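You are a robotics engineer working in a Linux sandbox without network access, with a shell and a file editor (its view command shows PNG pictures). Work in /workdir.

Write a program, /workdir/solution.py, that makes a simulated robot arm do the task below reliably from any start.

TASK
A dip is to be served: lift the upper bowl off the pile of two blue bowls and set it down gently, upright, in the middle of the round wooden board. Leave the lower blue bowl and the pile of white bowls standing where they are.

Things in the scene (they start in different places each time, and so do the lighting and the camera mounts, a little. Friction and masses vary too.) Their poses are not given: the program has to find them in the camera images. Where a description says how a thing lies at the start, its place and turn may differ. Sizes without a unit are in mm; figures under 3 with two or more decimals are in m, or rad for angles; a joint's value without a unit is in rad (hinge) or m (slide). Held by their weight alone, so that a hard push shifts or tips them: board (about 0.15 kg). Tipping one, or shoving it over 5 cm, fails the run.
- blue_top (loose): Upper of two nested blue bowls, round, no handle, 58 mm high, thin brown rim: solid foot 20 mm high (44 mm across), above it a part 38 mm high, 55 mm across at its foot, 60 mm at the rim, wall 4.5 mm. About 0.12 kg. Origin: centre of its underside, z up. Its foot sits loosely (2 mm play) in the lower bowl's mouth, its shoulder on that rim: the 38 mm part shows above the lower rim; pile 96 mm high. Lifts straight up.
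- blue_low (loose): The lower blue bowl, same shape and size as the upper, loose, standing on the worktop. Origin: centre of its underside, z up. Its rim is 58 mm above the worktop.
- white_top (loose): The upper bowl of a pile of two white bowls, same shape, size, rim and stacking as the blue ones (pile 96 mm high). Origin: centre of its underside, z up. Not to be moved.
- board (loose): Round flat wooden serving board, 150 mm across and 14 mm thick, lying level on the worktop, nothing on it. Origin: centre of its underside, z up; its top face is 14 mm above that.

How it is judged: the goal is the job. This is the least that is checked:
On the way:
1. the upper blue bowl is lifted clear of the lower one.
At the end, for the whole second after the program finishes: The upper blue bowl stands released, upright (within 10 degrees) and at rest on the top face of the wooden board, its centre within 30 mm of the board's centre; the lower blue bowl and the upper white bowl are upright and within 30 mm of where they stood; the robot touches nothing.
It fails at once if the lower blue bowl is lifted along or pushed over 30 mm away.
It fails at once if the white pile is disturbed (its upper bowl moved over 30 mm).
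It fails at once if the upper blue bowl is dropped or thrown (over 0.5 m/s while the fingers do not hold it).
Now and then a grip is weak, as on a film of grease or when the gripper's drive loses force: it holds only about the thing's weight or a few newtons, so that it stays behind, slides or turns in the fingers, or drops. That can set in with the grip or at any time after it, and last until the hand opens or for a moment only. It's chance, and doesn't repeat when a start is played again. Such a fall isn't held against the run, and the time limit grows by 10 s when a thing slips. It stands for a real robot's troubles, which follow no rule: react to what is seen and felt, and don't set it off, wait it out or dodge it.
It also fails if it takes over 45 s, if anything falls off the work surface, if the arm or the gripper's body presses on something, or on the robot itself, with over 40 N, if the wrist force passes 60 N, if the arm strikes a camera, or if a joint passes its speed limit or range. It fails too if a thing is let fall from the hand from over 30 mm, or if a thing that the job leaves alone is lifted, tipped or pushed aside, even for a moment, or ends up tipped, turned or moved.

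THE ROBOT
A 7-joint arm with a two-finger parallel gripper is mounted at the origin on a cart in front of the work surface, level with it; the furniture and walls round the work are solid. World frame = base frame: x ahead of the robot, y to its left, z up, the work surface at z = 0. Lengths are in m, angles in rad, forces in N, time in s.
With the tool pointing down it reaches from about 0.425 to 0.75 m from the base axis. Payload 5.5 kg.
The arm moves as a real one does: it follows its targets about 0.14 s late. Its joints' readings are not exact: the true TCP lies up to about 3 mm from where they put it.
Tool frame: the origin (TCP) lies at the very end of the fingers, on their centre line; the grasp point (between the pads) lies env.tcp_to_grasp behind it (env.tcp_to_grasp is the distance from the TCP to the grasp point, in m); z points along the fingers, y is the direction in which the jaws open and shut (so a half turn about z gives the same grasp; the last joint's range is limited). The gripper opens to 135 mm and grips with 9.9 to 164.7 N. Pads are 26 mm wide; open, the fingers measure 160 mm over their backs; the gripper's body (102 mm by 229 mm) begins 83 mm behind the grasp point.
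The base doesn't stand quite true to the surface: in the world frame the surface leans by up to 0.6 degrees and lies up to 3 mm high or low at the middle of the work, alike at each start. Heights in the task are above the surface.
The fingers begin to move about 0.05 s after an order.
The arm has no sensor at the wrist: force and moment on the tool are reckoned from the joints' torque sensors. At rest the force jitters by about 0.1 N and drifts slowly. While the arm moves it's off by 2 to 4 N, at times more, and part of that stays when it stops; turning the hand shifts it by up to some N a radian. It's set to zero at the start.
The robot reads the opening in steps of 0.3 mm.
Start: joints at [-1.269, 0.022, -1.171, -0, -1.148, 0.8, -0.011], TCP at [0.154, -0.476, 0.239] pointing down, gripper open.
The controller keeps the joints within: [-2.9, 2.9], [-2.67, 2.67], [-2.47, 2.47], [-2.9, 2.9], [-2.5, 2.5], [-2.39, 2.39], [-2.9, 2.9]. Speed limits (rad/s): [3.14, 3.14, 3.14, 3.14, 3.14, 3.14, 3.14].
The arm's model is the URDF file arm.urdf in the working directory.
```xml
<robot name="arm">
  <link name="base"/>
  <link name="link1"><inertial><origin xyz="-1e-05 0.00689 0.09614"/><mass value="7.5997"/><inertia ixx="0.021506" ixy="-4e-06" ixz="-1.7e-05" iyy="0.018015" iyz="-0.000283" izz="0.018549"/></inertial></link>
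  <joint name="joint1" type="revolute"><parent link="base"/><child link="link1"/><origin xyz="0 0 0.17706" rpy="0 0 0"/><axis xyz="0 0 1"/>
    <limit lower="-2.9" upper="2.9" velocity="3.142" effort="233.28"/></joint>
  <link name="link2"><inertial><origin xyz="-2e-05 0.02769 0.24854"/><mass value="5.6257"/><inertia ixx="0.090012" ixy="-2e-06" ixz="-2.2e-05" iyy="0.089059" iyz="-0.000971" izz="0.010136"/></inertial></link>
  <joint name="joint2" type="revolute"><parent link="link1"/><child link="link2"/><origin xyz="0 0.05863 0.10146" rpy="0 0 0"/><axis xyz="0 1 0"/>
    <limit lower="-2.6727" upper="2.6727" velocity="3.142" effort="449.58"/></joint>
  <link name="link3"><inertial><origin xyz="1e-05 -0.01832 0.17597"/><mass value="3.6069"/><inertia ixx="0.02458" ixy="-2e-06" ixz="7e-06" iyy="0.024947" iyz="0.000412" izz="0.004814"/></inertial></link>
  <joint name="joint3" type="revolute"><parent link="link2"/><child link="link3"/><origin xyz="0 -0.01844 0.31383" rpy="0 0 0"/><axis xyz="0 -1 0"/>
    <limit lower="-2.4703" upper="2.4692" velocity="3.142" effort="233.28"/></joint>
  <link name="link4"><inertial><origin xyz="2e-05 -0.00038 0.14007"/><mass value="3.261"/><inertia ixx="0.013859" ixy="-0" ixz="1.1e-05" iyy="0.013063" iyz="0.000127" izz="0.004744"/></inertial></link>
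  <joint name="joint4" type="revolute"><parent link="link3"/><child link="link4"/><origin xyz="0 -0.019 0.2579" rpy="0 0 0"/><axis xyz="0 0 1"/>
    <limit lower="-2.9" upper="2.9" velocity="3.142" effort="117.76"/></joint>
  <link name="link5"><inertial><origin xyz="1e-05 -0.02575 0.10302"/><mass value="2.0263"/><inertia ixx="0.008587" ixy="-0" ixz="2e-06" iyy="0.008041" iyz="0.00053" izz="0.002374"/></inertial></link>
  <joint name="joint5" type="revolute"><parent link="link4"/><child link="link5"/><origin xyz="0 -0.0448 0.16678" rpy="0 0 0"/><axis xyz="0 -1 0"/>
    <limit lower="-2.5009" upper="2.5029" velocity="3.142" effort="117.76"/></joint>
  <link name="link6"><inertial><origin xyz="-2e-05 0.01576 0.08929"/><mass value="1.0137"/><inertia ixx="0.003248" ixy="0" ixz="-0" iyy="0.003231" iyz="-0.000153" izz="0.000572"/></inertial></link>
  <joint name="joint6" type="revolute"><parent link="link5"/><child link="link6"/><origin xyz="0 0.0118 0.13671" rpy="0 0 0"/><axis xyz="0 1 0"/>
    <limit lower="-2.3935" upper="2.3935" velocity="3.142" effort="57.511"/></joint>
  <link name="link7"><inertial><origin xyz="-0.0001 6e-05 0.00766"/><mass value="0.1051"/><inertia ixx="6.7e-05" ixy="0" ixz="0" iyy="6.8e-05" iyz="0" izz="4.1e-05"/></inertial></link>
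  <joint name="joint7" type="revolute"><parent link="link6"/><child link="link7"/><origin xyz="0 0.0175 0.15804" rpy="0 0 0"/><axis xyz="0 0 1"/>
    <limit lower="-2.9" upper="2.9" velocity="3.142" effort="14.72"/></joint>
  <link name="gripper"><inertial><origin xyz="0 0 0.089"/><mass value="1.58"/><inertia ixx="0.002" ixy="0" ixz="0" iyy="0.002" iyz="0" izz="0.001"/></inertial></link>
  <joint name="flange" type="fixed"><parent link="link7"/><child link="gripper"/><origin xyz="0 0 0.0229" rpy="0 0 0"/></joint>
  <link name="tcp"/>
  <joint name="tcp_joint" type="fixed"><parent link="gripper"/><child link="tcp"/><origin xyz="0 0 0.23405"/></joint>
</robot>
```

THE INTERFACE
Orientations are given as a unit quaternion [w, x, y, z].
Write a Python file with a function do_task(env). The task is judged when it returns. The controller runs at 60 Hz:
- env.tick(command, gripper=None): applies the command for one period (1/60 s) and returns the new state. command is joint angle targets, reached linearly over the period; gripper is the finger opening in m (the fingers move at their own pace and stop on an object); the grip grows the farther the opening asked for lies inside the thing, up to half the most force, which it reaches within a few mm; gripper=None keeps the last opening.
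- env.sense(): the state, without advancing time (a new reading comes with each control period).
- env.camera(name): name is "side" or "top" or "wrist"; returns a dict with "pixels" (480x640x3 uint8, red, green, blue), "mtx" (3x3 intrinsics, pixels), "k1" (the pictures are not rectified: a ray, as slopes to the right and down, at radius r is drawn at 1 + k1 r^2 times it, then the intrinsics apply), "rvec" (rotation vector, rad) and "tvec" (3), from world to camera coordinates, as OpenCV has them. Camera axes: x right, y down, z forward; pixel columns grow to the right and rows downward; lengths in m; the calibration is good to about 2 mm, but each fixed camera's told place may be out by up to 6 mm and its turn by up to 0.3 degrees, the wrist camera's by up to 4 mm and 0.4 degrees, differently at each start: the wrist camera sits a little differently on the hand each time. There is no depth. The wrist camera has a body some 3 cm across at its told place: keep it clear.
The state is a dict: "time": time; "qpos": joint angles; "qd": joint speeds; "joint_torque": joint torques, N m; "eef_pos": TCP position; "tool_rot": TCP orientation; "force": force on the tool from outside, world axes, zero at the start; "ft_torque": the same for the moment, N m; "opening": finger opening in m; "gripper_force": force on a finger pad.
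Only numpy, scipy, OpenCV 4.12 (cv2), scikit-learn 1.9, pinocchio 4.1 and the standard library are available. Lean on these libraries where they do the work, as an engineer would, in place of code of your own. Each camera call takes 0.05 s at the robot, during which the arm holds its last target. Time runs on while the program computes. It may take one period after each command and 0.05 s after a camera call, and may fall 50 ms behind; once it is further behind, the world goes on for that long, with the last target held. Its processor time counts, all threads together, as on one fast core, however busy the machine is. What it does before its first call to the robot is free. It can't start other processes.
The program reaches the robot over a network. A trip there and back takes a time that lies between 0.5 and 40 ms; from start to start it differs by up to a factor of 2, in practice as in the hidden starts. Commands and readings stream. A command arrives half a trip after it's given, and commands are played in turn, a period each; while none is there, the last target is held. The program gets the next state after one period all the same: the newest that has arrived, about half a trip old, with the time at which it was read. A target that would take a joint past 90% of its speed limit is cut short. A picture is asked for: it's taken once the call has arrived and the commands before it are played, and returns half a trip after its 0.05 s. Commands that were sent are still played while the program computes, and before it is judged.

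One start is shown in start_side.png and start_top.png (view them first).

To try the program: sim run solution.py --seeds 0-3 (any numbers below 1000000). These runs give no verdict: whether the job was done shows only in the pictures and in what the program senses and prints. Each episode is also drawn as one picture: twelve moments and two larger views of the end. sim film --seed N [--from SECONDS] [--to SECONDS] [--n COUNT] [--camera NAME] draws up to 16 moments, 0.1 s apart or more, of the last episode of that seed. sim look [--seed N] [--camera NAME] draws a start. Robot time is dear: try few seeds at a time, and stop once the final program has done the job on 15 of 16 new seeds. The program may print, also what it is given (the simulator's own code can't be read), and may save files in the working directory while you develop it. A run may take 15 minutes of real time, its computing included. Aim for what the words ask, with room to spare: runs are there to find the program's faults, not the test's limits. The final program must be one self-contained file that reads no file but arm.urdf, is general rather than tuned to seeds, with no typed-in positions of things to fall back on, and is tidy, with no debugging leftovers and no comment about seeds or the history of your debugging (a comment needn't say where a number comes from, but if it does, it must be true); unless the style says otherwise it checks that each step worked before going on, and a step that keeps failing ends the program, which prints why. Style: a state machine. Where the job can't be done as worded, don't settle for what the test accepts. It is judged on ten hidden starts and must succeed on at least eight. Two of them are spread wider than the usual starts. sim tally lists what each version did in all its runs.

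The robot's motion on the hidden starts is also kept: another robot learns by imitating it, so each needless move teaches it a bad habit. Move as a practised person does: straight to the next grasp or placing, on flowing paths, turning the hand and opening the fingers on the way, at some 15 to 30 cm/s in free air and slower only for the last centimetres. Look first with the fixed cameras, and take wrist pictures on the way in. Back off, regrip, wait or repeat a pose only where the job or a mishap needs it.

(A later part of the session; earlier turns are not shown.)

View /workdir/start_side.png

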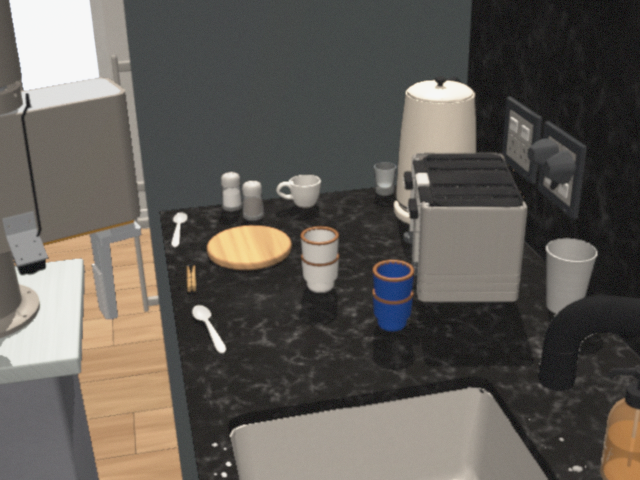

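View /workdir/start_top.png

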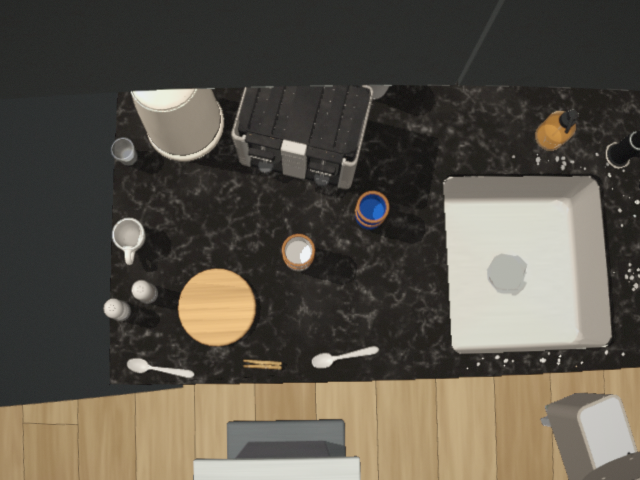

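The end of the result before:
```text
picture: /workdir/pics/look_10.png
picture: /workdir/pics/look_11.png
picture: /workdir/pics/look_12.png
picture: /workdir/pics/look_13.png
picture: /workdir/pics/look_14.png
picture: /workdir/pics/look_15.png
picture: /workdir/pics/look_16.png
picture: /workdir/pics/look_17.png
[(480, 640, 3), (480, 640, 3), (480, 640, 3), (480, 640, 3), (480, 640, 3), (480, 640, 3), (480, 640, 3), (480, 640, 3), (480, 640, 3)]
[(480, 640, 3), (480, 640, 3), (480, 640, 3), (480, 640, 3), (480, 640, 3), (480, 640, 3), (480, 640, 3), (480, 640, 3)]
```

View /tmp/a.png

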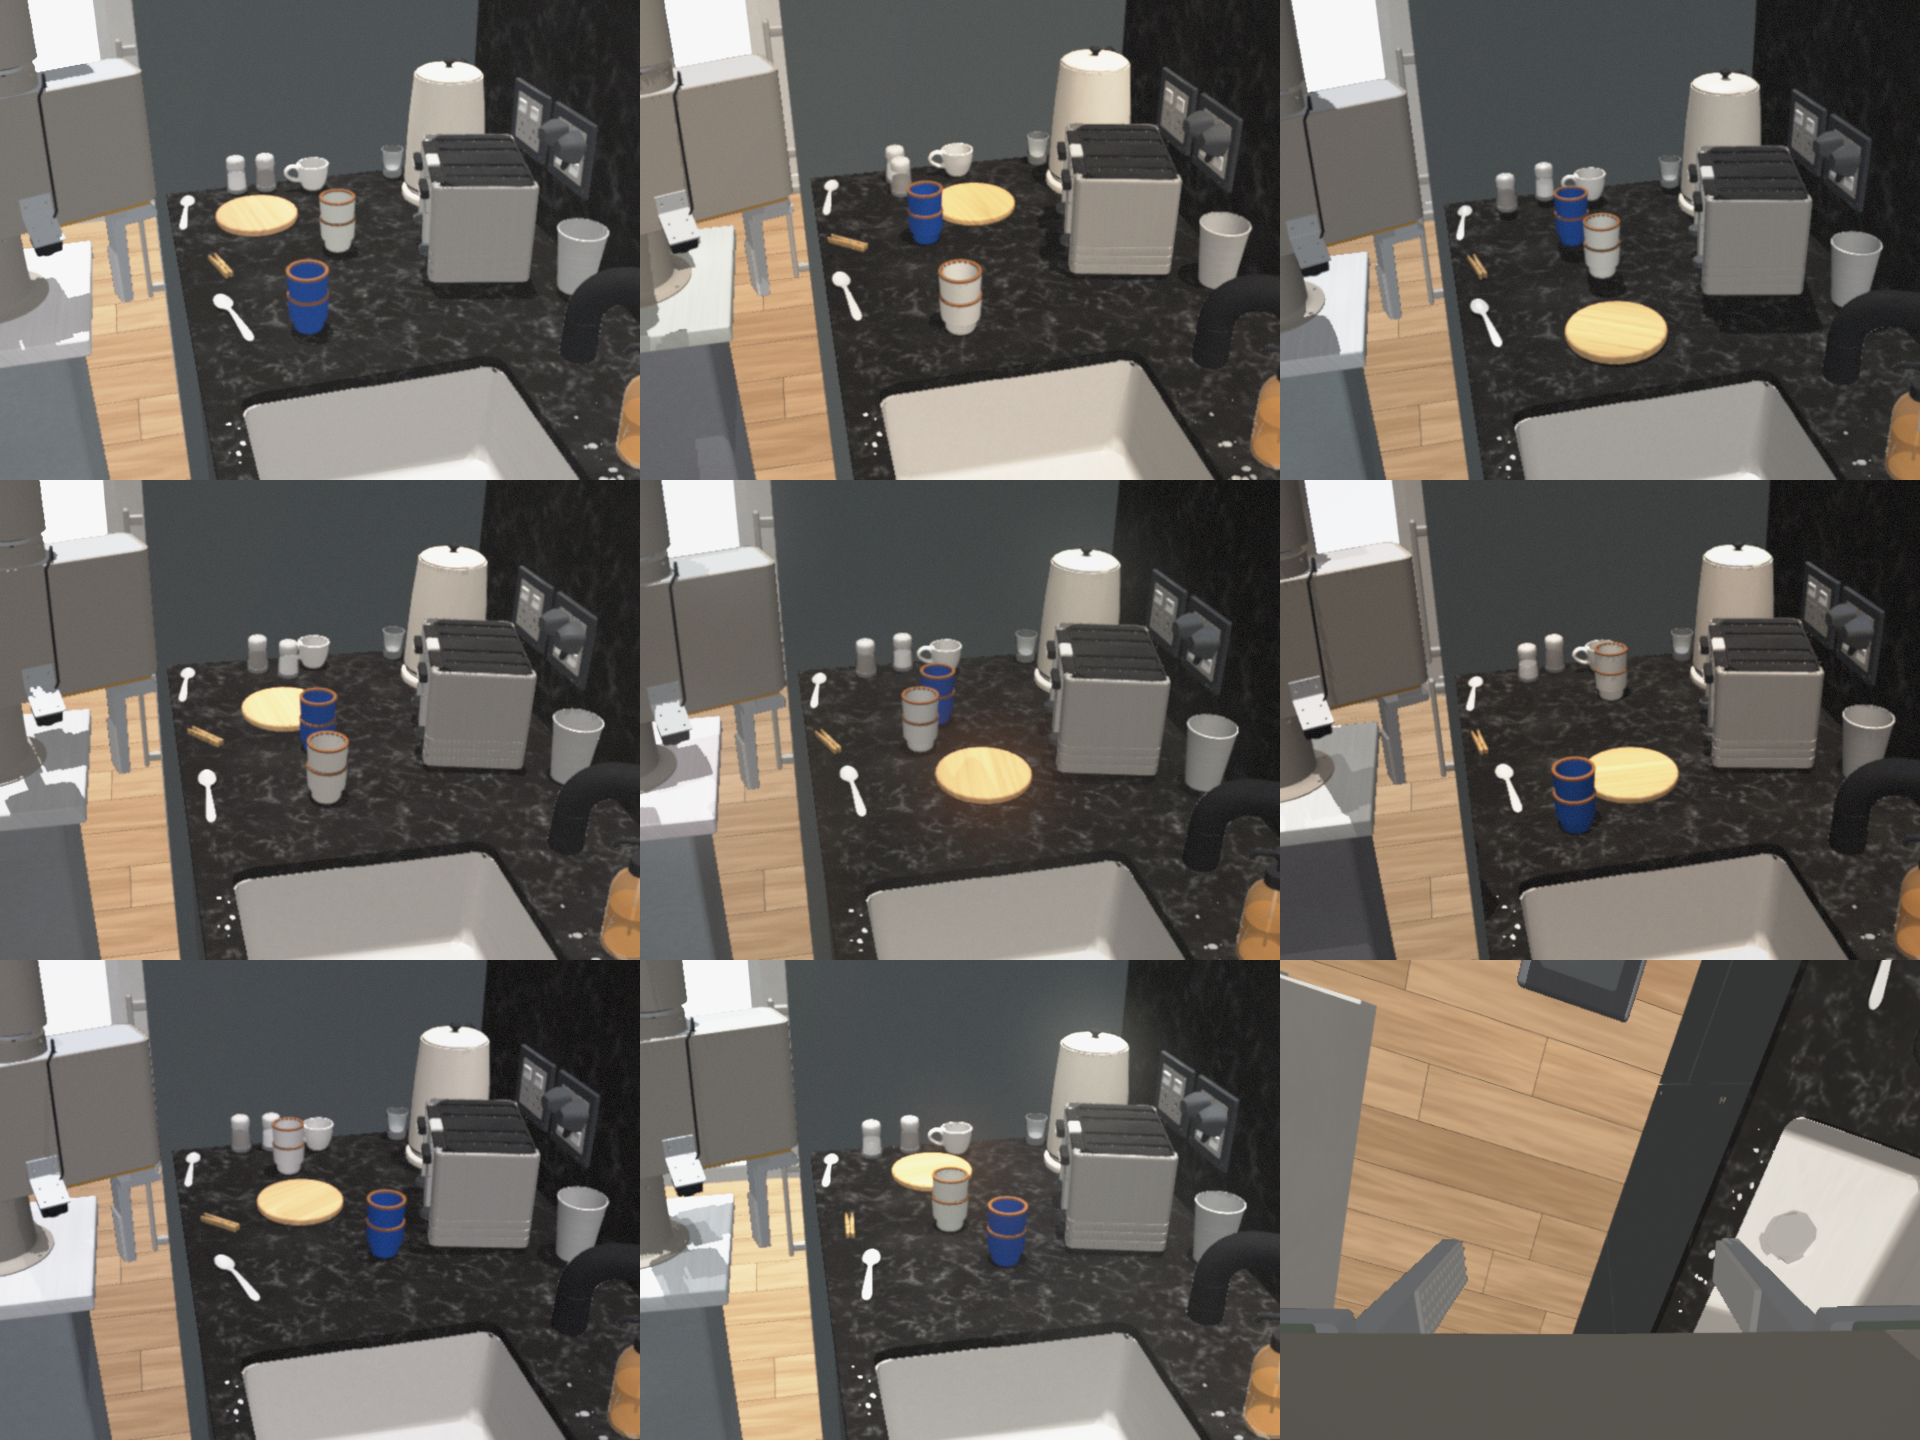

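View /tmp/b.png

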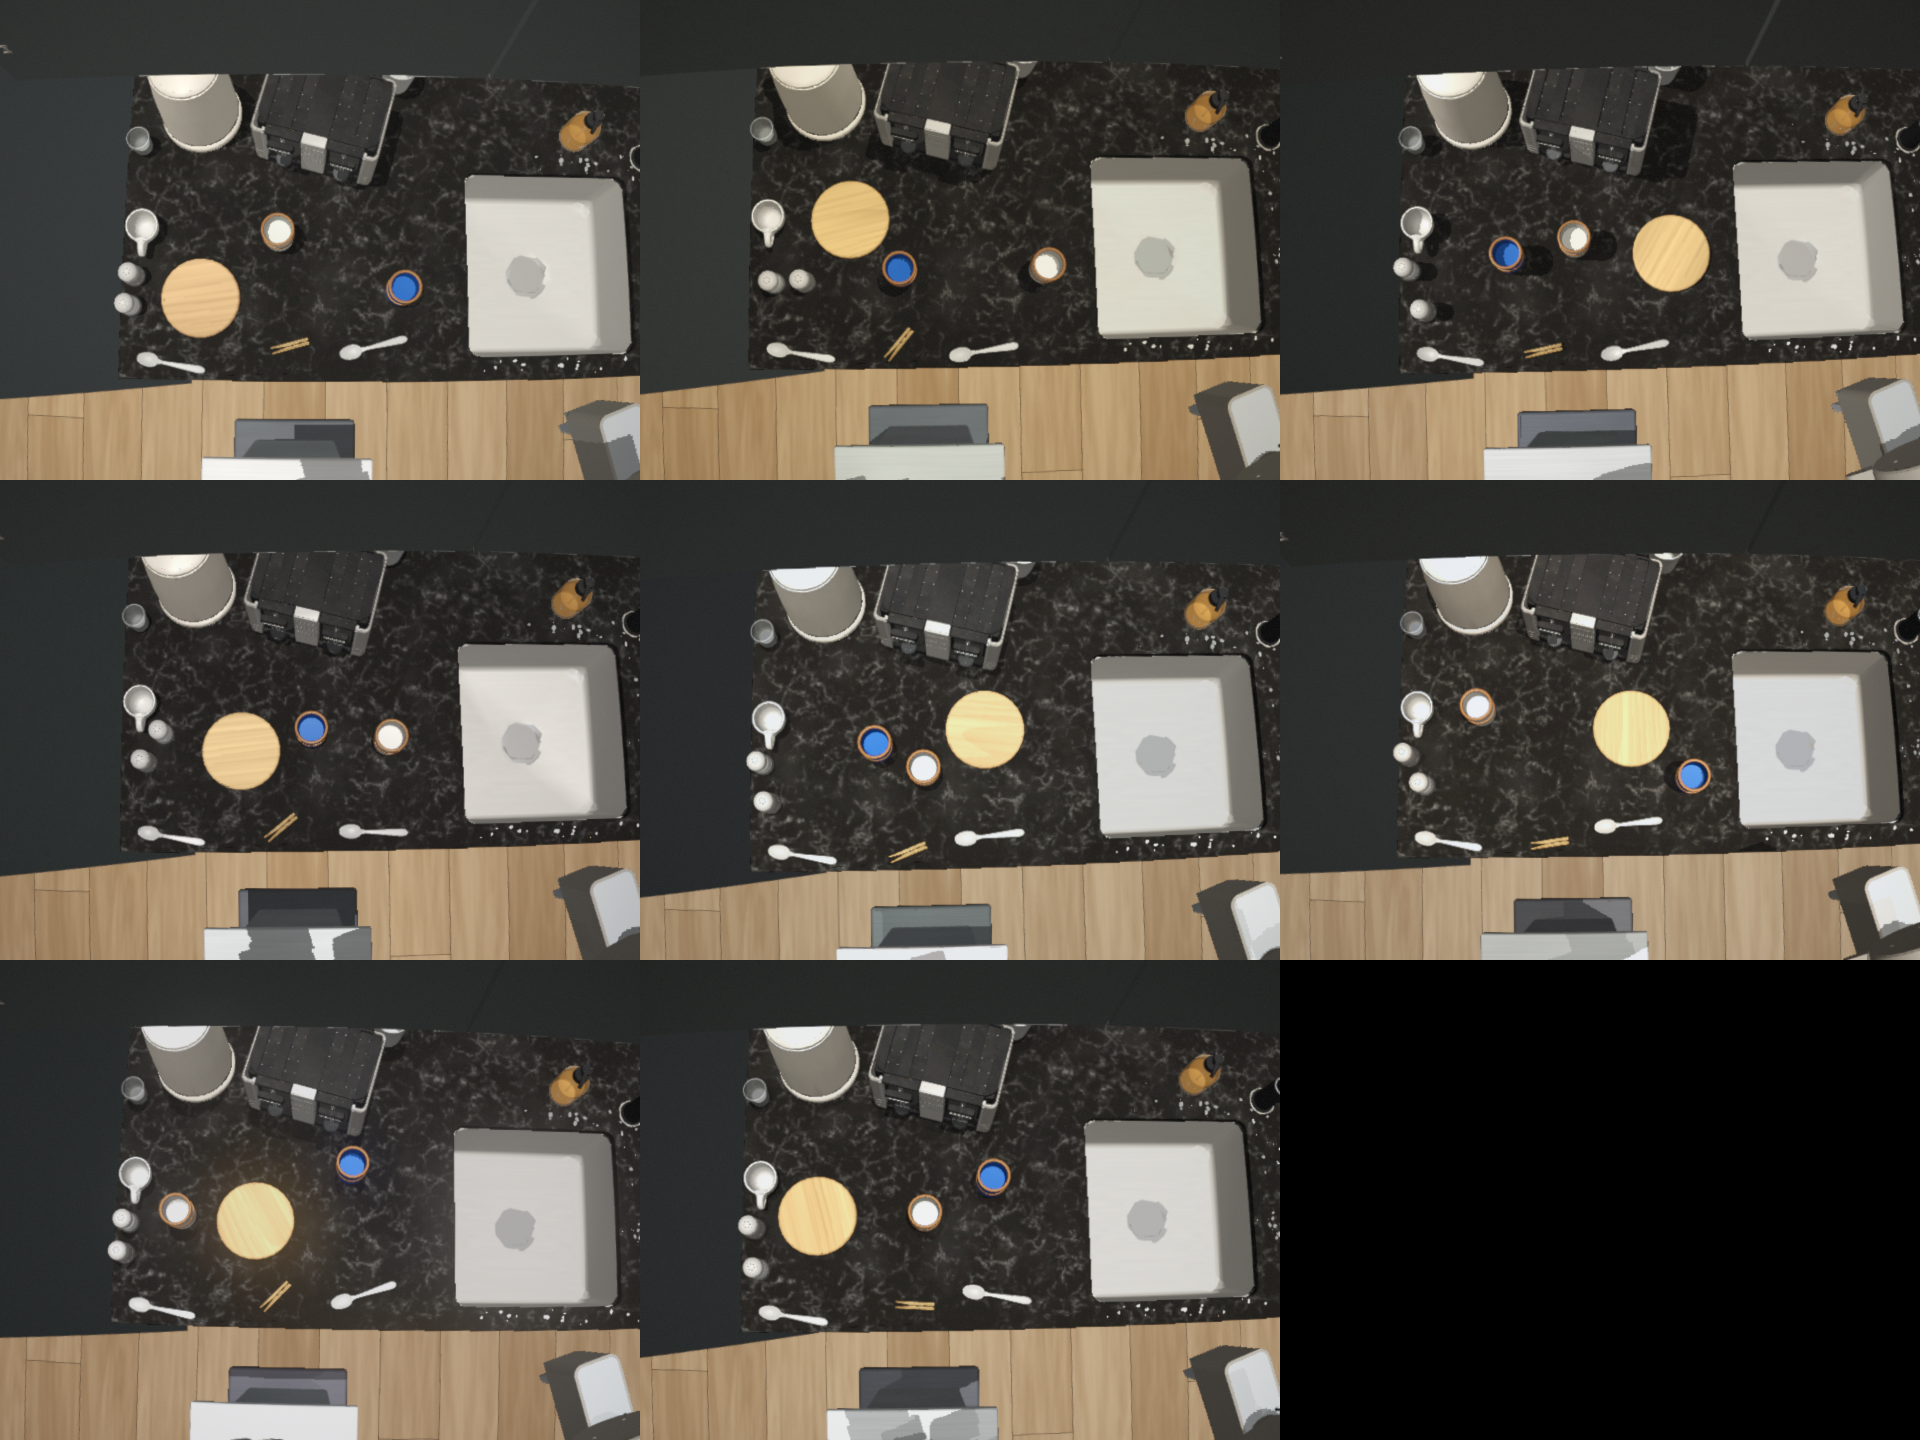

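```bash
cd /workdir; mkdir -p dev; cat > dev/grab.py <<'E'
import pickle,time,numpy as np
def do_task(env):
    s=env.sense()
    d={n:env.camera(n) for n in ('top','side','wrist')}
    d['s']=s
    print(s, env.tcp_to_grasp, [a for a in dir(env) if not a.startswith('_')])
    for n in ('top','side','wrist'): print(n,{k:v for k,v in d[n].items() if k!='pixels'})
    pickle.dump(d,open(f'dev/grab_{time.time_ns()}.pkl','wb'))
E
sim run dev/grab.py --seeds 0-3; ls dev
```

```text
seed 0: ran (1.51 s)
  peaks (forces smoothed over 0.04 s; joint_speed as a share of its limit): {'wrist_N': 0.04, 'joint_speed': 0.0}
  printed:
    {'time': 0.0, 'qpos': array([-1.26941623e+00,  2.29708513e-02, -1.17155093e+00,  7.45336525e-05,
           -1.14814940e+00,  8.00169470e-01, -1.13767423e-02]), 'qd': array([-3.23223719e-03, -1.32451313e-03, -2.86808358e-03, -1.43663175e-05,
            1.91013749e-03,  4.83954151e-03,  5.95927880e-04]), 'joint_torque': array([ 2.99595879e-01, -5.24423777e+01,  3.96394714e+01, -2.08176273e+00,
            4.08114085e+00, -1.65402709e-02,  6.15577850e-03]), 'eef_pos': array([ 0.1537784 , -0.47540756,  0.23797612]), 'tool_rot': array([-4.79652608e-04,  5.88341197e-01,  8.08612543e-01,  4.00631522e-04]), 'force': array([0., 0., 0.]), 'ft_torque': array([-0.00235018, -0.00152018, -0.00353504]), 'gripper_force': 0.0, 'opening': 0.135161} 0.0115 ['MotionError', 'camera', 'sense', 'tcp_to_grasp', 'tick']
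    top {'mtx': array([[716.10788958,   0.        , 308.52818167],
           [  0.        , 716.10788958, 247.74693302],
           [  0.        ,   0.        ,   1.        ]]), 'k1': -0.24079811107011745, 'rvec': array([ 2.14052325, -2.13464071,  0.17508524]), 'tvec': array([-0.04017347,  0.54560379,  1.28357309])}
    side {'mtx': array([[826.12799776,   0.        , 325.82703877],
           [  0.        , 826.12799776, 240.70330854],
           [  0.        ,   0.        ,   1.        ]]), 'k1': -0.10834462532610026, 'rvec': array([ 2.03898075, -0.26431314,  0.11900546]), 'tvec': array([-0.52354823,  0.09514048,  1.28762685])}
    wrist {'mtx': array([[386.96372476,   0.        , 318.69616469],
           [  0.        , 386.96372476, 238.97938254],
           [  0.        ,   0.        ,   1.        ]]), 'k1': -0.027641896866576726, 'rvec': array([-2.82125434, -0.44536415, -0.06466161]), 'tvec': array([-0.00647425, -0.51627993,  0.29809295])}
seed 1: ran (1.51 s)
  peaks (forces smoothed over 0.04 s; joint_speed as a share of its limit): {'wrist_N': 0.04, 'joint_speed': 0.0}
  printed:
    {'time': 0.0, 'qpos': array([-1.26940140e+00,  2.29844458e-02, -1.17157161e+00,  5.97682373e-05,
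           -1.14814521e+00,  8.00208706e-01, -1.14060623e-02]), 'qd': array([-0.00276263, -0.00013188,  0.00325884,  0.0027638 ,  0.00231325,
            0.00240192,  0.00151597]), 'joint_torque': array([ 3.00530769e-01, -5.24354212e+01,  3.96428156e+01, -2.07348183e+00,
            4.08733758e+00, -1.38684993e-02,  6.04685891e-03]), 'eef_pos': array([ 0.15377169, -0.47538641,  0.23795978]), 'tool_rot': array([-5.11546584e-04,  5.88325529e-01,  8.08623916e-01,  4.15842832e-04]), 'force': array([0., 0., 0.]), 'ft_torque': array([ 0.00348841, -0.00798133,  0.00236136]), 'gripper_force': 0.0, 'opening': 0.135161} 0.0115 ['MotionError', 'camera', 'sense', 'tcp_to_grasp', 'tick']
    top {'mtx': array([[716.10788958,   0.        , 308.52818167],
           [  0.        , 716.10788958, 247.74693302],
           [  0.        ,   0.        ,   1.        ]]), 'k1': -0.24079811107011745, 'rvec': array([ 2.13196499, -2.1725404 ,  0.15337303]), 'tvec': array([-0.04611686,  0.51408796,  1.29191206])}
    side {'mtx': array([[826.12799776,   0.        , 325.82703877],
           [  0.        , 826.12799776, 240.70330854],
           [  0.        ,   0.        ,   1.        ]]), 'k1': -0.10834462532610026, 'rvec': array([ 2.07534319, -0.24413471,  0.11692196]), 'tvec': array([-0.52884109,  0.06689015,  1.29855093])}
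    wrist {'mtx': array([[386.96372476,   0.        , 318.69616469],
           [  0.        , 386.96372476, 238.97938254],
           [  0.        ,   0.        ,   1.        ]]), 'k1': -0.027641896866576726, 'rvec': array([-2.82125442, -0.44536428, -0.06466143]), 'tvec': array([-0.00647585, -0.51627923,  0.29808992])}
seed 2: ran (1.53 s)
  peaks (forces smoothed over 0.04 s; joint_speed as a share of its limit): {'wrist_N': 0.04, 'joint_speed': 0.0}
  printed:
    {'time': 0.0, 'qpos': array([-1.26938143e+00,  2.29849535e-02, -1.17156207e+00,  7.31503611e-05,
           -1.14816135e+00,  8.00220607e-01, -1.13961765e-02]), 'qd': array([ 0.00198103,  0.00114942,  0.00171605, -0.00235557,  0.00191682,
            0.00076332,  0.00052328]), 'joint_torque': array([ 2.99470382e-01, -5.24418065e+01,  3.96324187e+01, -2.08183861e+00,
            4.08304665e+00, -1.60681452e-02, -1.36874274e-03]), 'eef_pos': array([ 0.15378481, -0.47537201,  0.23796247]), 'tool_rot': array([-5.15455991e-04,  5.88319458e-01,  8.08628325e-01,  4.26502050e-04]), 'force': array([0., 0., 0.]), 'ft_torque': array([ 0.00087855,  0.00458343, -0.00249631]), 'gripper_force': 0.0, 'opening': 0.135161} 0.0115 ['MotionError', 'camera', 'sense', 'tcp_to_grasp', 'tick']
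    top {'mtx': array([[716.10788958,   0.        , 308.52818167],
           [  0.        , 716.10788958, 247.74693302],
           [  0.        ,   0.        ,   1.        ]]), 'k1': -0.24079811107011745, 'rvec': array([ 2.10470843, -2.16834537,  0.16256567]), 'tvec': array([-0.03499105,  0.5315816 ,  1.31254722])}
    side {'mtx': array([[826.12799776,   0.        , 325.82703877],
           [  0.        , 826.12799776, 240.70330854],
           [  0.        ,   0.        ,   1.        ]]), 'k1': -0.10834462532610026, 'rvec': array([ 2.035757  , -0.24826022,  0.11789748]), 'tvec': array([-0.53612935,  0.11495319,  1.29531409])}
    wrist {'mtx': array([[386.96372476,   0.        , 318.69616469],
           [  0.        , 386.96372476, 238.97938254],
           [  0.        ,   0.        ,   1.        ]]), 'k1': -0.027641896866576726, 'rvec': array([-2.82125388, -0.44536369, -0.06466146]), 'tvec': array([-0.00647821, -0.51627426,  0.29808745])}
seed 3: ran (1.51 s)
  peaks (forces smoothed over 0.04 s; joint_speed as a share of its limit): {'wrist_N': 0.04, 'joint_speed': 0.0}
  printed:
    {'time': 0.0, 'qpos': array([-1.26939582e+00,  2.29822844e-02, -1.17157689e+00,  7.14646054e-05,
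           -1.14812524e+00,  8.00200890e-01, -1.13914990e-02]), 'qd': array([ 0.00030473,  0.00178323, -0.00084222, -0.00160786,  0.00036096,
           -0.00198968,  0.00010449]), 'joint_torque': array([ 3.06533011e-01, -5.24388358e+01,  3.96360505e+01, -2.08819162e+00,
            4.08286579e+00, -1.20304359e-02,  7.49870377e-03]), 'eef_pos': array([ 0.15378352, -0.47539497,  0.23796004]), 'tool_rot': array([-4.98411937e-04,  5.88327426e-01,  8.08622545e-01,  4.12828810e-04]), 'force': array([0., 0., 0.]), 'ft_torque': array([-0.00232169, -0.00322757, -0.00493552]), 'gripper_force': 0.0, 'opening': 0.135161} 0.0115 ['MotionError', 'camera', 'sense', 'tcp_to_grasp', 'tick']
    top {'mtx': array([[716.10788958,   0.        , 308.52818167],
           [  0.        , 716.10788958, 247.74693302],
           [  0.        ,   0.        ,   1.        ]]), 'k1': -0.24079811107011745, 'rvec': array([ 2.13060797, -2.15802191,  0.15085789]), 'tvec': array([-0.04455647,  0.52823402,  1.31192863])}
    side {'mtx': array([[826.12799776,   0.        , 325.82703877],
           [  0.        , 826.12799776, 240.70330854],
           [  0.        ,   0.        ,   1.        ]]), 'k1': -0.10834462532610026, 'rvec': array([ 2.05886578, -0.21957033,  0.15581612]), 'tvec': array([-0.53707722,  0.06422622,  1.29409446])}
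    wrist {'mtx': array([[386.96372476,   0.        , 318.69616469],
           [  0.        , 386.96372476, 238.97938254],
           [  0.        ,   0.        ,   1.        ]]), 'k1': -0.027641896866576726, 'rvec': array([-2.82125442, -0.44536428, -0.06466143]), 'tvec': array([-0.00647534, -0.5162783 ,  0.29809139])}
4 run
grab.py
grab_1799217502944216724.pkl
grab_1799217503550212852.pkl
grab_1799217503614625587.pkl
grab_1799217503748399255.pkl
```

```bash
cd /workdir; cat > dev/geo.py <<'E'
import pickle,glob,cv2,numpy as np
from scipy.spatial.transform import Rotation as Ro
np.set_printoptions(precision=4,suppress=True)
D=[pickle.load(open(f,'rb')) for f in sorted(glob.glob('dev/grab_*.pkl'))]
def pose(c):
    R=cv2.Rodrigues(np.array(c['rvec']))[0]; return R,-R.T@c['tvec']
def ray(c,uv):
    R,p=pose(c); n=cv2.undistortPointsIter(np.array([[uv]],float),c['mtx'],np.array([c['k1'],0,0,0]),None,None,(3,30,1e-9))[0,0]
    return p,R.T@np.r_[n,1]
def hit(c,uv,z):
    p,d=ray(c,uv); return p+d*(z-p[2])/d[2]
def tri(a,ua,b,ub):
    p,d=ray(a,ua);q,e=ray(b,ub); t=np.linalg.lstsq(np.c_[d,-e],q-p,rcond=None)[0]; return (p+d*t[0]+q+e*t[1])/2,np.linalg.norm(p+d*t[0]-q-e*t[1])
def proj(c,P):
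    return cv2.projectPoints(np.array(P,float).reshape(-1,3),c['rvec'],c['tvec'],c['mtx'],np.array([c['k1'],0,0,0]))[0][:,0]
if __name__=='__main__':
  for d in D:
    print([pose(d[n])[1] for n in('top','side','wrist')],d['top']['rvec'])
    Rt=Ro.from_quat(d['s']['tool_rot'],scalar_first=True).as_matrix()
    R,p=pose(d['wrist']); print(Rt.T@(p-d['s']['eef_pos'])); print(Rt.T@R.T); 
  print(Rt)
  d=D[0]
  for n in('top','side'):
    im=cv2.resize(d[n]['pixels'][...,::-1],None,fx=2.5,fy=2.5,interpolation=cv2.INTER_CUBIC)
    for x in np.arange(.3,.95,.1):
      for y in np.arange(-.6,.5,.1):
        u=(proj(d[n],[x,y,0])[0]*2.5).astype(int); cv2.circle(im,tuple(u),3,(0,255,0),-1); cv2.putText(im,f'{x:.1f},{y:.1f}',tuple(u),0,.4,(0,255,255))
    cv2.imwrite(f'/tmp/{n}.png',im)
E
python dev/geo.py
```

View /tmp/top.png

View /tmp/side.png

```text
[array([ 0.3312, -0.0478,  1.3504]), array([ 0.2848, -1.1887,  0.6901]), array([ 0.1325, -0.3883,  0.4325])] [ 2.132  -2.1725  0.1534]
[ 0.0896  0.0066 -0.1945]
[[ 0.0003 -0.9584 -0.2855]
 [ 1.      0.0003  0.    ]
 [ 0.     -0.2855  0.9584]]
[array([ 0.3177, -0.0553,  1.3793]), array([ 0.2899, -1.1937,  0.6852]), array([ 0.1325, -0.3883,  0.4325])] [ 2.1047 -2.1683  0.1626]
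[ 0.0896  0.0066 -0.1945]
[[ 0.0003 -0.9584 -0.2855]
 [ 1.      0.0003  0.    ]
 [ 0.0001 -0.2855  0.9584]]
[array([ 0.3329, -0.0558,  1.3741]), array([ 0.2668, -1.1962,  0.6821]), array([ 0.1325, -0.3883,  0.4325])] [ 2.1306 -2.158   0.1509]
[ 0.0897  0.0066 -0.1945]
[[ 0.0003 -0.9584 -0.2855]
 [ 1.      0.0003  0.    ]
 [ 0.0001 -0.2855  0.9584]]
[array([ 0.3315, -0.0371,  1.3548]), array([ 0.2671, -1.1937,  0.6671]), array([ 0.1325, -0.3883,  0.4325])] [ 2.1405 -2.1346  0.1751]
[ 0.0897  0.0066 -0.1945]
[[ 0.0004 -0.9584 -0.2854]
 [ 1.      0.0004  0.    ]
 [ 0.0001 -0.2854  0.9584]]
[[-0.3077  0.9515 -0.0003]
 [ 0.9515  0.3077  0.0012]
 [ 0.0012  0.0001 -1.    ]]
```

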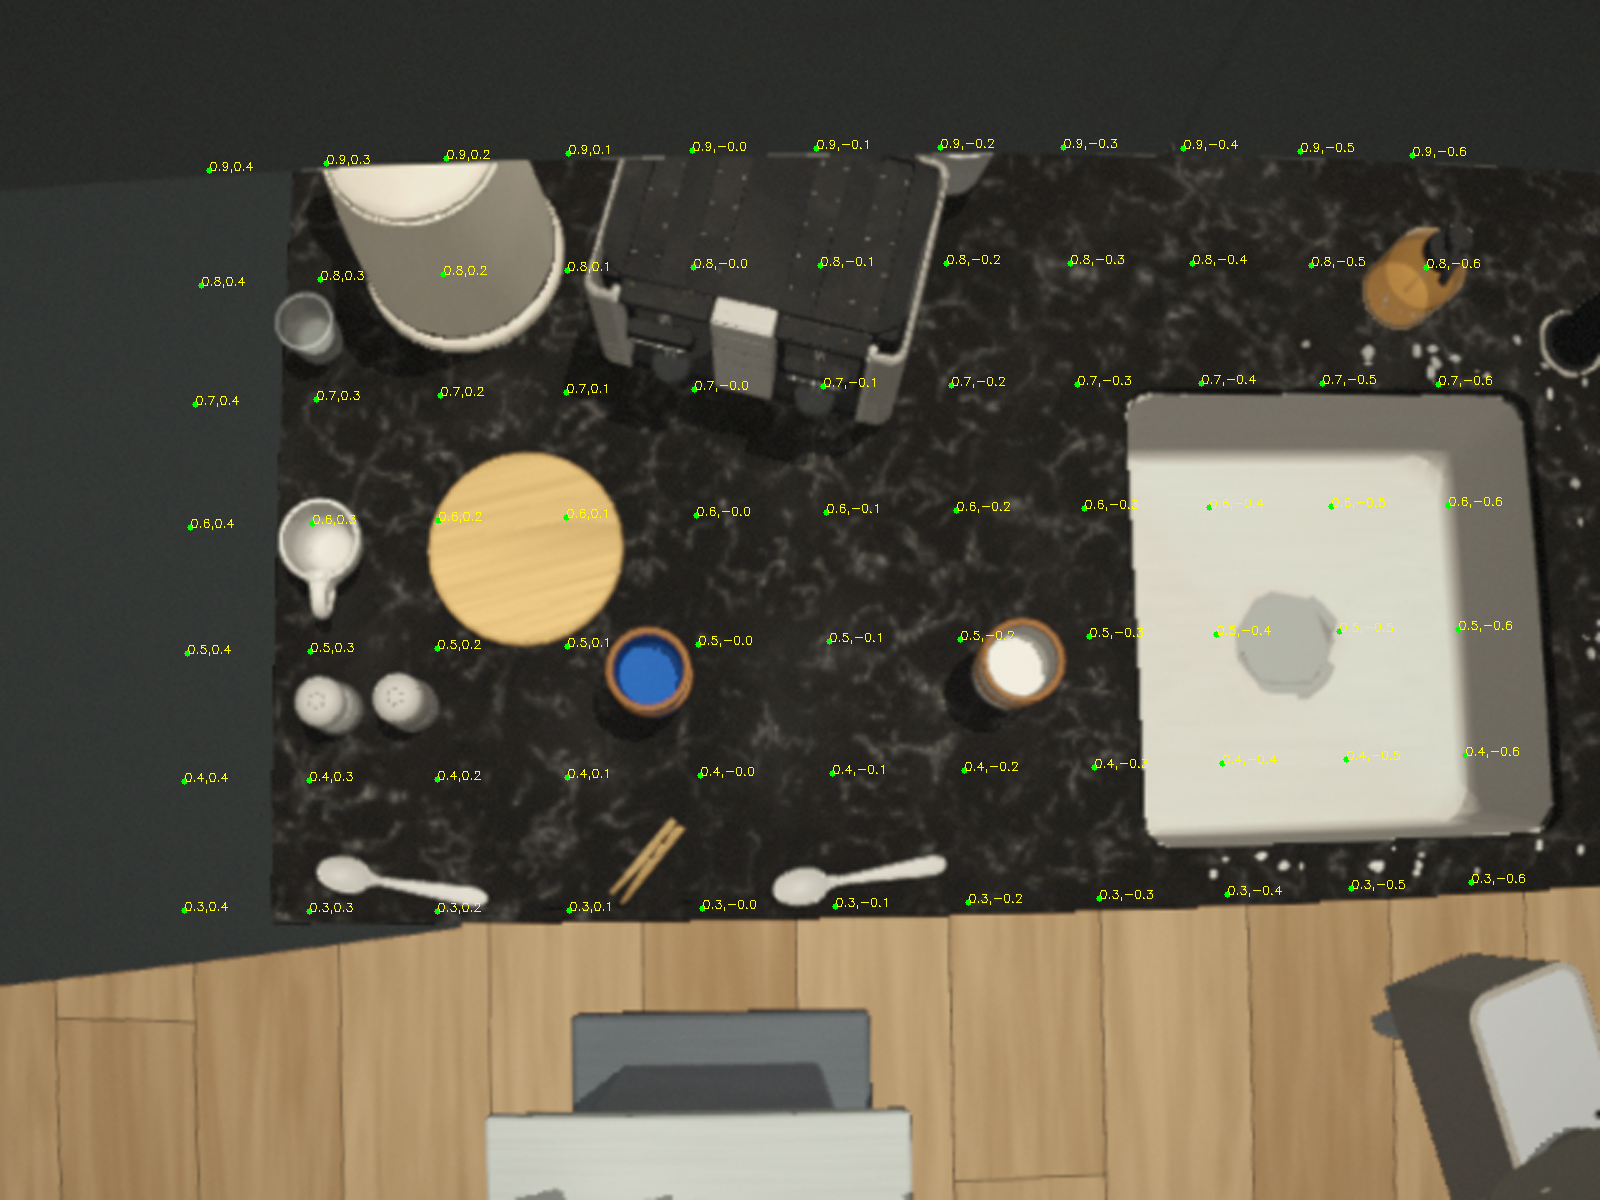

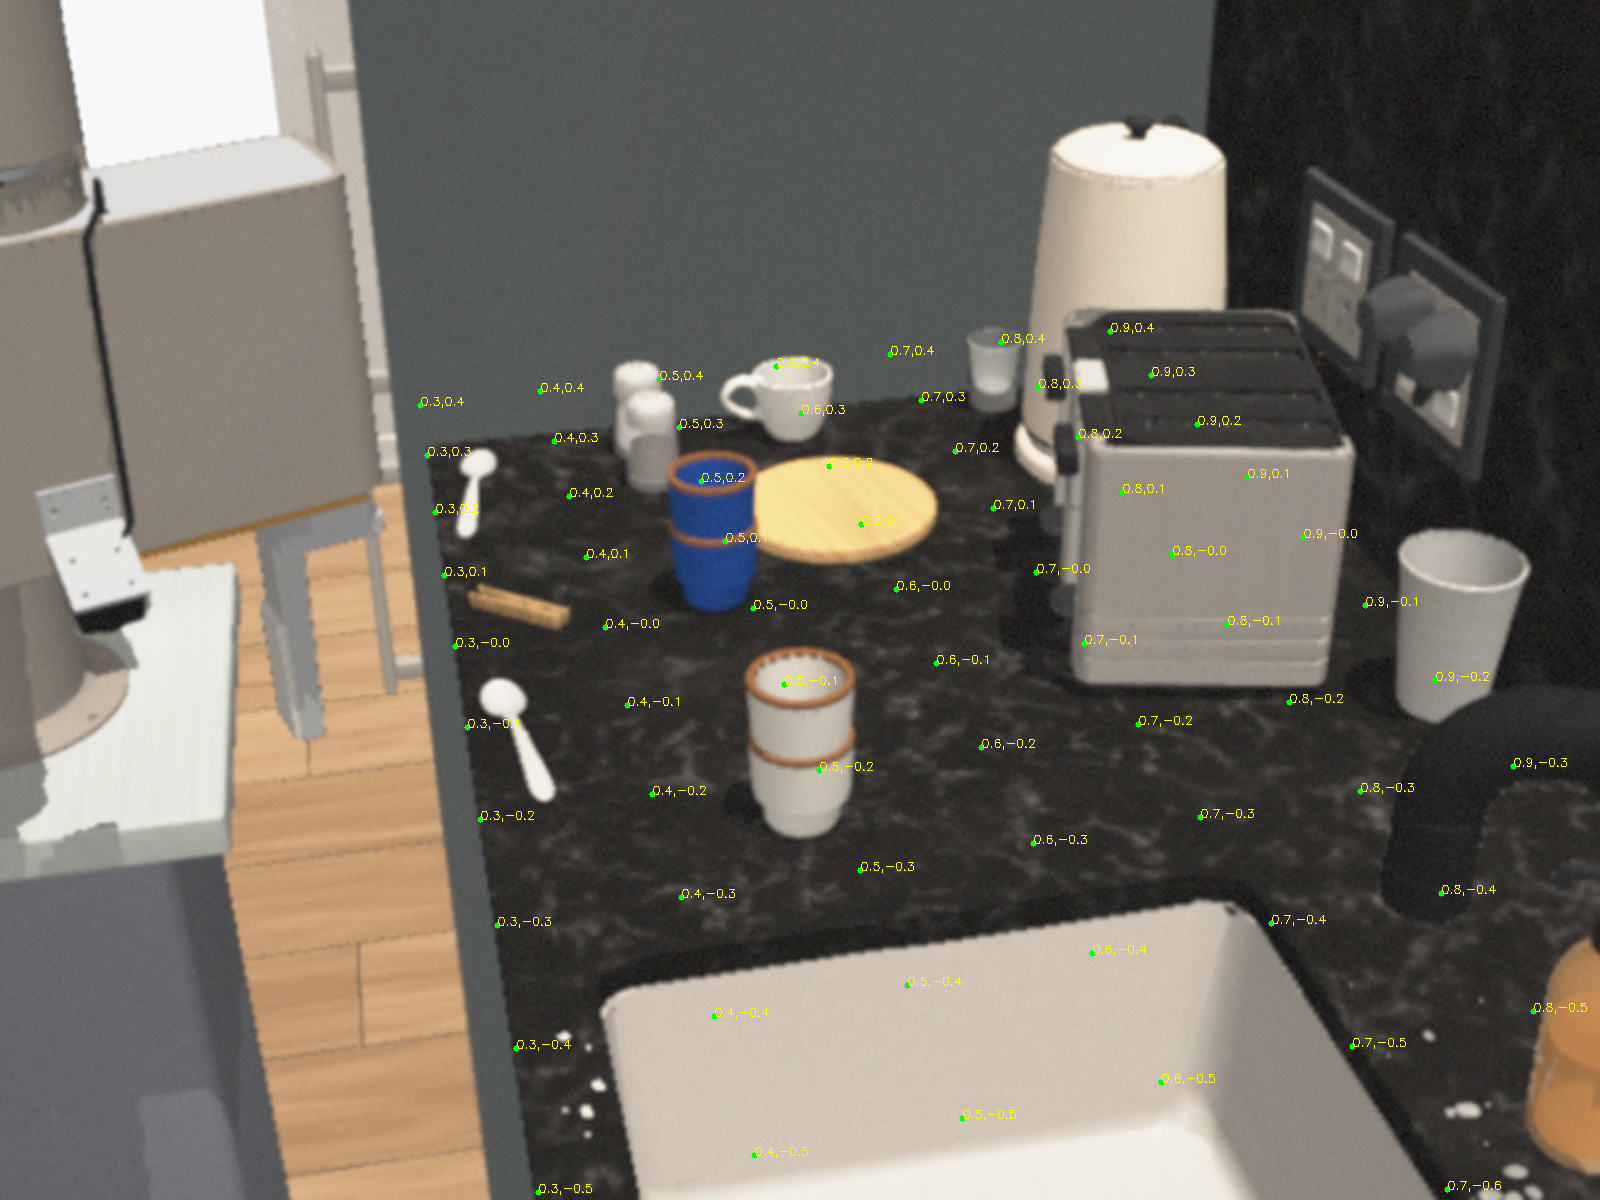

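```bash
cd /workdir; ls -t pics | head; sim film --seed 0 --camera foo; sim look --camera foo
```

```text
look_17.png
look_16.png
look_15.png
look_14.png
look_13.png
look_12.png
look_11.png
look_10.png
look_9.png
look_8.png
refused: cameras: side, top, wrist
refused: cameras: side, top, wrist
```

```bash
cd /workdir; cat > dev/kin.py <<'E'
import numpy as np, pinocchio as pin
np.set_printoptions(precision=3,suppress=True,linewidth=150)
m=pin.buildModelFromUrdf('arm.urdf'); d=m.createData(); F=m.getFrameId('tcp')
def fk(q):
    pin.framesForwardKinematics(m,d,q); return d.oMf[F].translation.copy(),d.oMf[F].rotation.copy()
def ik(q,p,R,n=100,q6=.8):
    q=q.copy()
    for _ in range(n):
        P,Q=fk(q); e=np.r_[p-P,pin.log3(R@Q.T)]
        J=pin.computeFrameJacobian(m,d,q,F,pin.LOCAL_WORLD_ALIGNED); Ji=J.T@np.linalg.inv(J@J.T+1e-5*np.eye(6))
        z=np.zeros(7); z[3]=-q[3]; z[5]=q6-q[5]
        dq=Ji@e+(np.eye(7)-Ji@J)@z*.3
        q+=dq*min(1,.2/max(abs(dq).max(),1e-9))
    return q
def down(yaw): return pin.utils.rotate('z',yaw)@np.diag([-1.,1,-1])
q0=np.array([-1.269, 0.022, -1.171, -0, -1.148, 0.8, -0.011])
if __name__=='__main__':
  for q6 in (.4,.8,1.2):
   for x,z in ((.38,.05),(.42,.05),(.5,.07),(.62,.07),(.62,.16),(.7,.07)):
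    q=ik(q0,np.array([x,0,z]),down(0),q6=q6); fk(q)
    print(q6,x,z,q,[d.oMi[i].translation[[0,2]] for i in (3,5,6)])
E
python dev/kin.py
cat > dev/explore.py <<'E'
import pickle,sys,numpy as np
exec(open('dev/kin.py').read().split("if __name__")[0])
def do_task(env):
    out=[]; q=env.sense()['qpos'].copy()
    def go(p,R,T,g=None):
        nonlocal q
        q1=ik(q,np.array(p),R); n=int(T*60)
        for i in range(1,n+1):
            s=i/n; s=s**3*(10-15*s+6*s*s); env.tick(q+(q1-q)*s,g)
        q=q1
        for i in range(20): st=env.tick(q)
        out.append(dict(s=st,**{n:env.camera(n) for n in ('wrist','side','top')}))
    ry=lambda a:pin.utils.rotate('y',a)
    go([.42,-.35,.35],ry(-.8)@down(-1.3),2.5)
    go([.48,-.35,.5],ry(-1.4)@down(-1.3),2)
    go([.48,-.2,.35],ry(-1.0)@down(-1.3),2)
    go([.45,-.1,.25],down(0),2.5)
    go([.48,.04,.2],down(0),1.5,.09)
    go([.47,.033,.125],down(0),1.5)
    pickle.dump(out,open('dev/explore.pkl','wb'))
E
python - <<'E'
exec(open('dev/kin.py').read().split("if __name__")[0])
ry=lambda a:pin.utils.rotate('y',a)
q=q0
for p,R in (([.42,-.35,.35],ry(-.8)@down(-1.3)),([.48,-.35,.5],ry(-1.4)@down(-1.3)),([.48,-.2,.35],ry(-1.0)@down(-1.3)),([.45,-.1,.25],down(0))):
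    q1=ik(q,np.array(p),R); print(q1,[fk(q+(q1-q)*s)[0] for s in (.25,.5,.75,1)],[d.oMi[i].translation.copy() for i in (3,5,6)]); q=q1
E
```

```text
0.4 0.38 0.05 [-0.015 -0.317 -1.854  0.    -1.204  0.4   -0.015] [array([-0.097,  0.577]), array([0.326, 0.591]), array([0.38 , 0.465])]
0.4 0.42 0.05 [-0.014 -0.186 -1.747  0.    -1.18   0.4   -0.014] [array([-0.057,  0.587]), array([0.366, 0.591]), array([0.42 , 0.465])]
0.4 0.5 0.07 [-0.011  0.072 -1.453 -0.    -1.216  0.4   -0.011] [array([0.023, 0.592]), array([0.446, 0.611]), array([0.5  , 0.485])]
0.4 0.62 0.07 [-0.009  0.482 -0.96  -0.    -1.299  0.4   -0.009] [array([0.146, 0.557]), array([0.566, 0.611]), array([0.62 , 0.485])]
0.4 0.62 0.16 [-0.009  0.586 -0.596 -0.    -1.558  0.401 -0.009] [array([0.174, 0.54 ]), array([0.566, 0.701]), array([0.62 , 0.575])]
0.4 0.7 0.07 [-0.008  0.882 -0.372  0.    -1.48   0.408 -0.008] [array([0.243, 0.478]), array([0.646, 0.61 ]), array([0.7  , 0.485])]
0.8 0.38 0.05 [-0.015 -0.472 -2.038  0.    -0.776  0.8   -0.015] [array([-0.142,  0.558]), array([0.282, 0.56 ]), array([0.38 , 0.465])]
0.8 0.42 0.05 [-0.014 -0.333 -1.939  0.    -0.736  0.8   -0.014] [array([-0.102,  0.575]), array([0.322, 0.56 ]), array([0.42 , 0.465])]
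0.8 0.5 0.07 [-0.011 -0.072 -1.67   0.    -0.744  0.8   -0.011] [array([-0.022,  0.592]), array([0.402, 0.58 ]), array([0.5  , 0.485])]
0.8 0.62 0.07 [-0.009  0.315 -1.248  0.    -0.779  0.8   -0.009] [array([0.098, 0.577]), array([0.522, 0.58 ]), array([0.62 , 0.485])]
0.8 0.62 0.16 [-0.009  0.353 -0.987 -0.    -1.002  0.8   -0.009] [array([0.109, 0.573]), array([0.522, 0.67 ]), array([0.62 , 0.575])]
0.8 0.7 0.07 [-0.008  0.609 -0.857 -0.    -0.875  0.8   -0.008] [array([0.18 , 0.536]), array([0.602, 0.58 ]), array([0.7  , 0.485])]
1.2 0.38 0.05 [-0.015 -0.577 -2.212  0.    -0.307  1.2   -0.015] [array([-0.171,  0.541]), array([0.252, 0.515]), array([0.38 , 0.465])]
1.2 0.42 0.05 [-0.014 -0.424 -2.113  0.    -0.253  1.2   -0.014] [array([-0.129,  0.565]), array([0.292, 0.515]), array([0.42 , 0.465])]
1.2 0.5 0.07 [-0.011 -0.156 -1.854  0.    -0.243  1.2   -0.011] [array([-0.048,  0.589]), array([0.372, 0.535]), array([0.5  , 0.485])]
1.2 0.62 0.07 [-0.009  0.228 -1.461  0.    -0.253  1.2   -0.009] [array([0.071, 0.584]), array([0.492, 0.535]), array([0.62 , 0.485])]
1.2 0.62 0.16 [-0.009  0.224 -1.252  0.    -0.465  1.2   -0.009] [array([0.07 , 0.584]), array([0.492, 0.625]), array([0.62 , 0.575])]
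1.2 0.7 0.07 [-0.008  0.492 -1.127  0.    -0.322  1.2   -0.008] [array([0.149, 0.555]), array([0.572, 0.535]), array([0.7  , 0.485])]
[-1.47  -0.503 -1.746  0.807 -0.876  0.852  0.035] [array([ 0.225, -0.439,  0.245]), array([ 0.297, -0.404,  0.266]), array([ 0.363, -0.374,  0.302]), array([ 0.42, -0.35,  0.35])] [array([0.025, 0.155, 0.553]), array([ 0.017, -0.261,  0.66 ]), array([ 0.111, -0.355,  0.627])]
[-1.733 -0.585 -2.033  1.419 -0.924  0.827 -0.176] [array([ 0.447, -0.339,  0.375]), array([ 0.467, -0.335,  0.409]), array([ 0.479, -0.339,  0.452]), array([ 0.48, -0.35,  0.5 ])] [array([0.068, 0.164, 0.54 ]), array([-0.027, -0.253,  0.548]), array([ 0.068, -0.352,  0.553])]
[-1.241 -1.177 -2.336  0.921 -0.447  1.09   0.25 ] [array([ 0.496, -0.298,  0.451]), array([ 0.499, -0.255,  0.408]), array([ 0.492, -0.222,  0.374]), array([ 0.48, -0.2 ,  0.35])] [array([-0.056,  0.287,  0.399]), array([ 0.031, -0.109,  0.536]), array([ 0.123, -0.209,  0.561])]
[-0.231 -0.085 -1.247 -0.    -1.18   0.8   -0.231] [array([ 0.475, -0.131,  0.316]), array([ 0.455, -0.098,  0.285]), array([ 0.443, -0.094,  0.263]), array([ 0.45, -0.1 ,  0.25])] [array([-0.017,  0.045,  0.591]), array([ 0.348, -0.106,  0.76 ]), array([ 0.446, -0.117,  0.665])]
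```

```bash
cd /workdir; sed -i '/\[.48,-.2,.35\]/d' dev/explore.py; sim run dev/explore.py --seeds 1; python - <<'E'
import pickle,cv2,numpy as np
o=pickle.load(open('dev/explore.pkl','rb'))
im=[x['wrist']['pixels'] for x in o]+[o[-1]['side']['pixels']]
cv2.imwrite('/tmp/a.png',np.vstack([np.hstack(im[:3]),np.hstack(im[3:])])[...,::-1])
for x in o: print(x['s']['eef_pos'],x['s']['force'],x['s']['opening'])
E
```

View /tmp/a.png

```text
seed 1: ran (14.02 s)
  peaks (forces smoothed over 0.04 s; joint_speed as a share of its limit): {'wrist_N': 1.27, 'joint_speed': 0.36}
seed 1 drawn, picture: /workdir/pics/film_5_1.png
1 run
[ 0.41994626 -0.35005151  0.34993301] [-3.78200585  1.03511518 -1.2972804 ] 0.135161
[ 0.47998393 -0.34985083  0.49990907] [-3.44689508  1.51187119 -0.63138276] 0.135161
[ 0.4499045  -0.09990214  0.2499418 ] [ 0.78679693  4.75732783 -0.00771424] 0.135161
[0.4800202  0.03982506 0.20006336] [2.25656616 2.34742048 0.82686331] 0.08992
[0.47004498 0.03292407 0.12506093] [1.97881159 4.06463733 2.01824228] 0.08992
```

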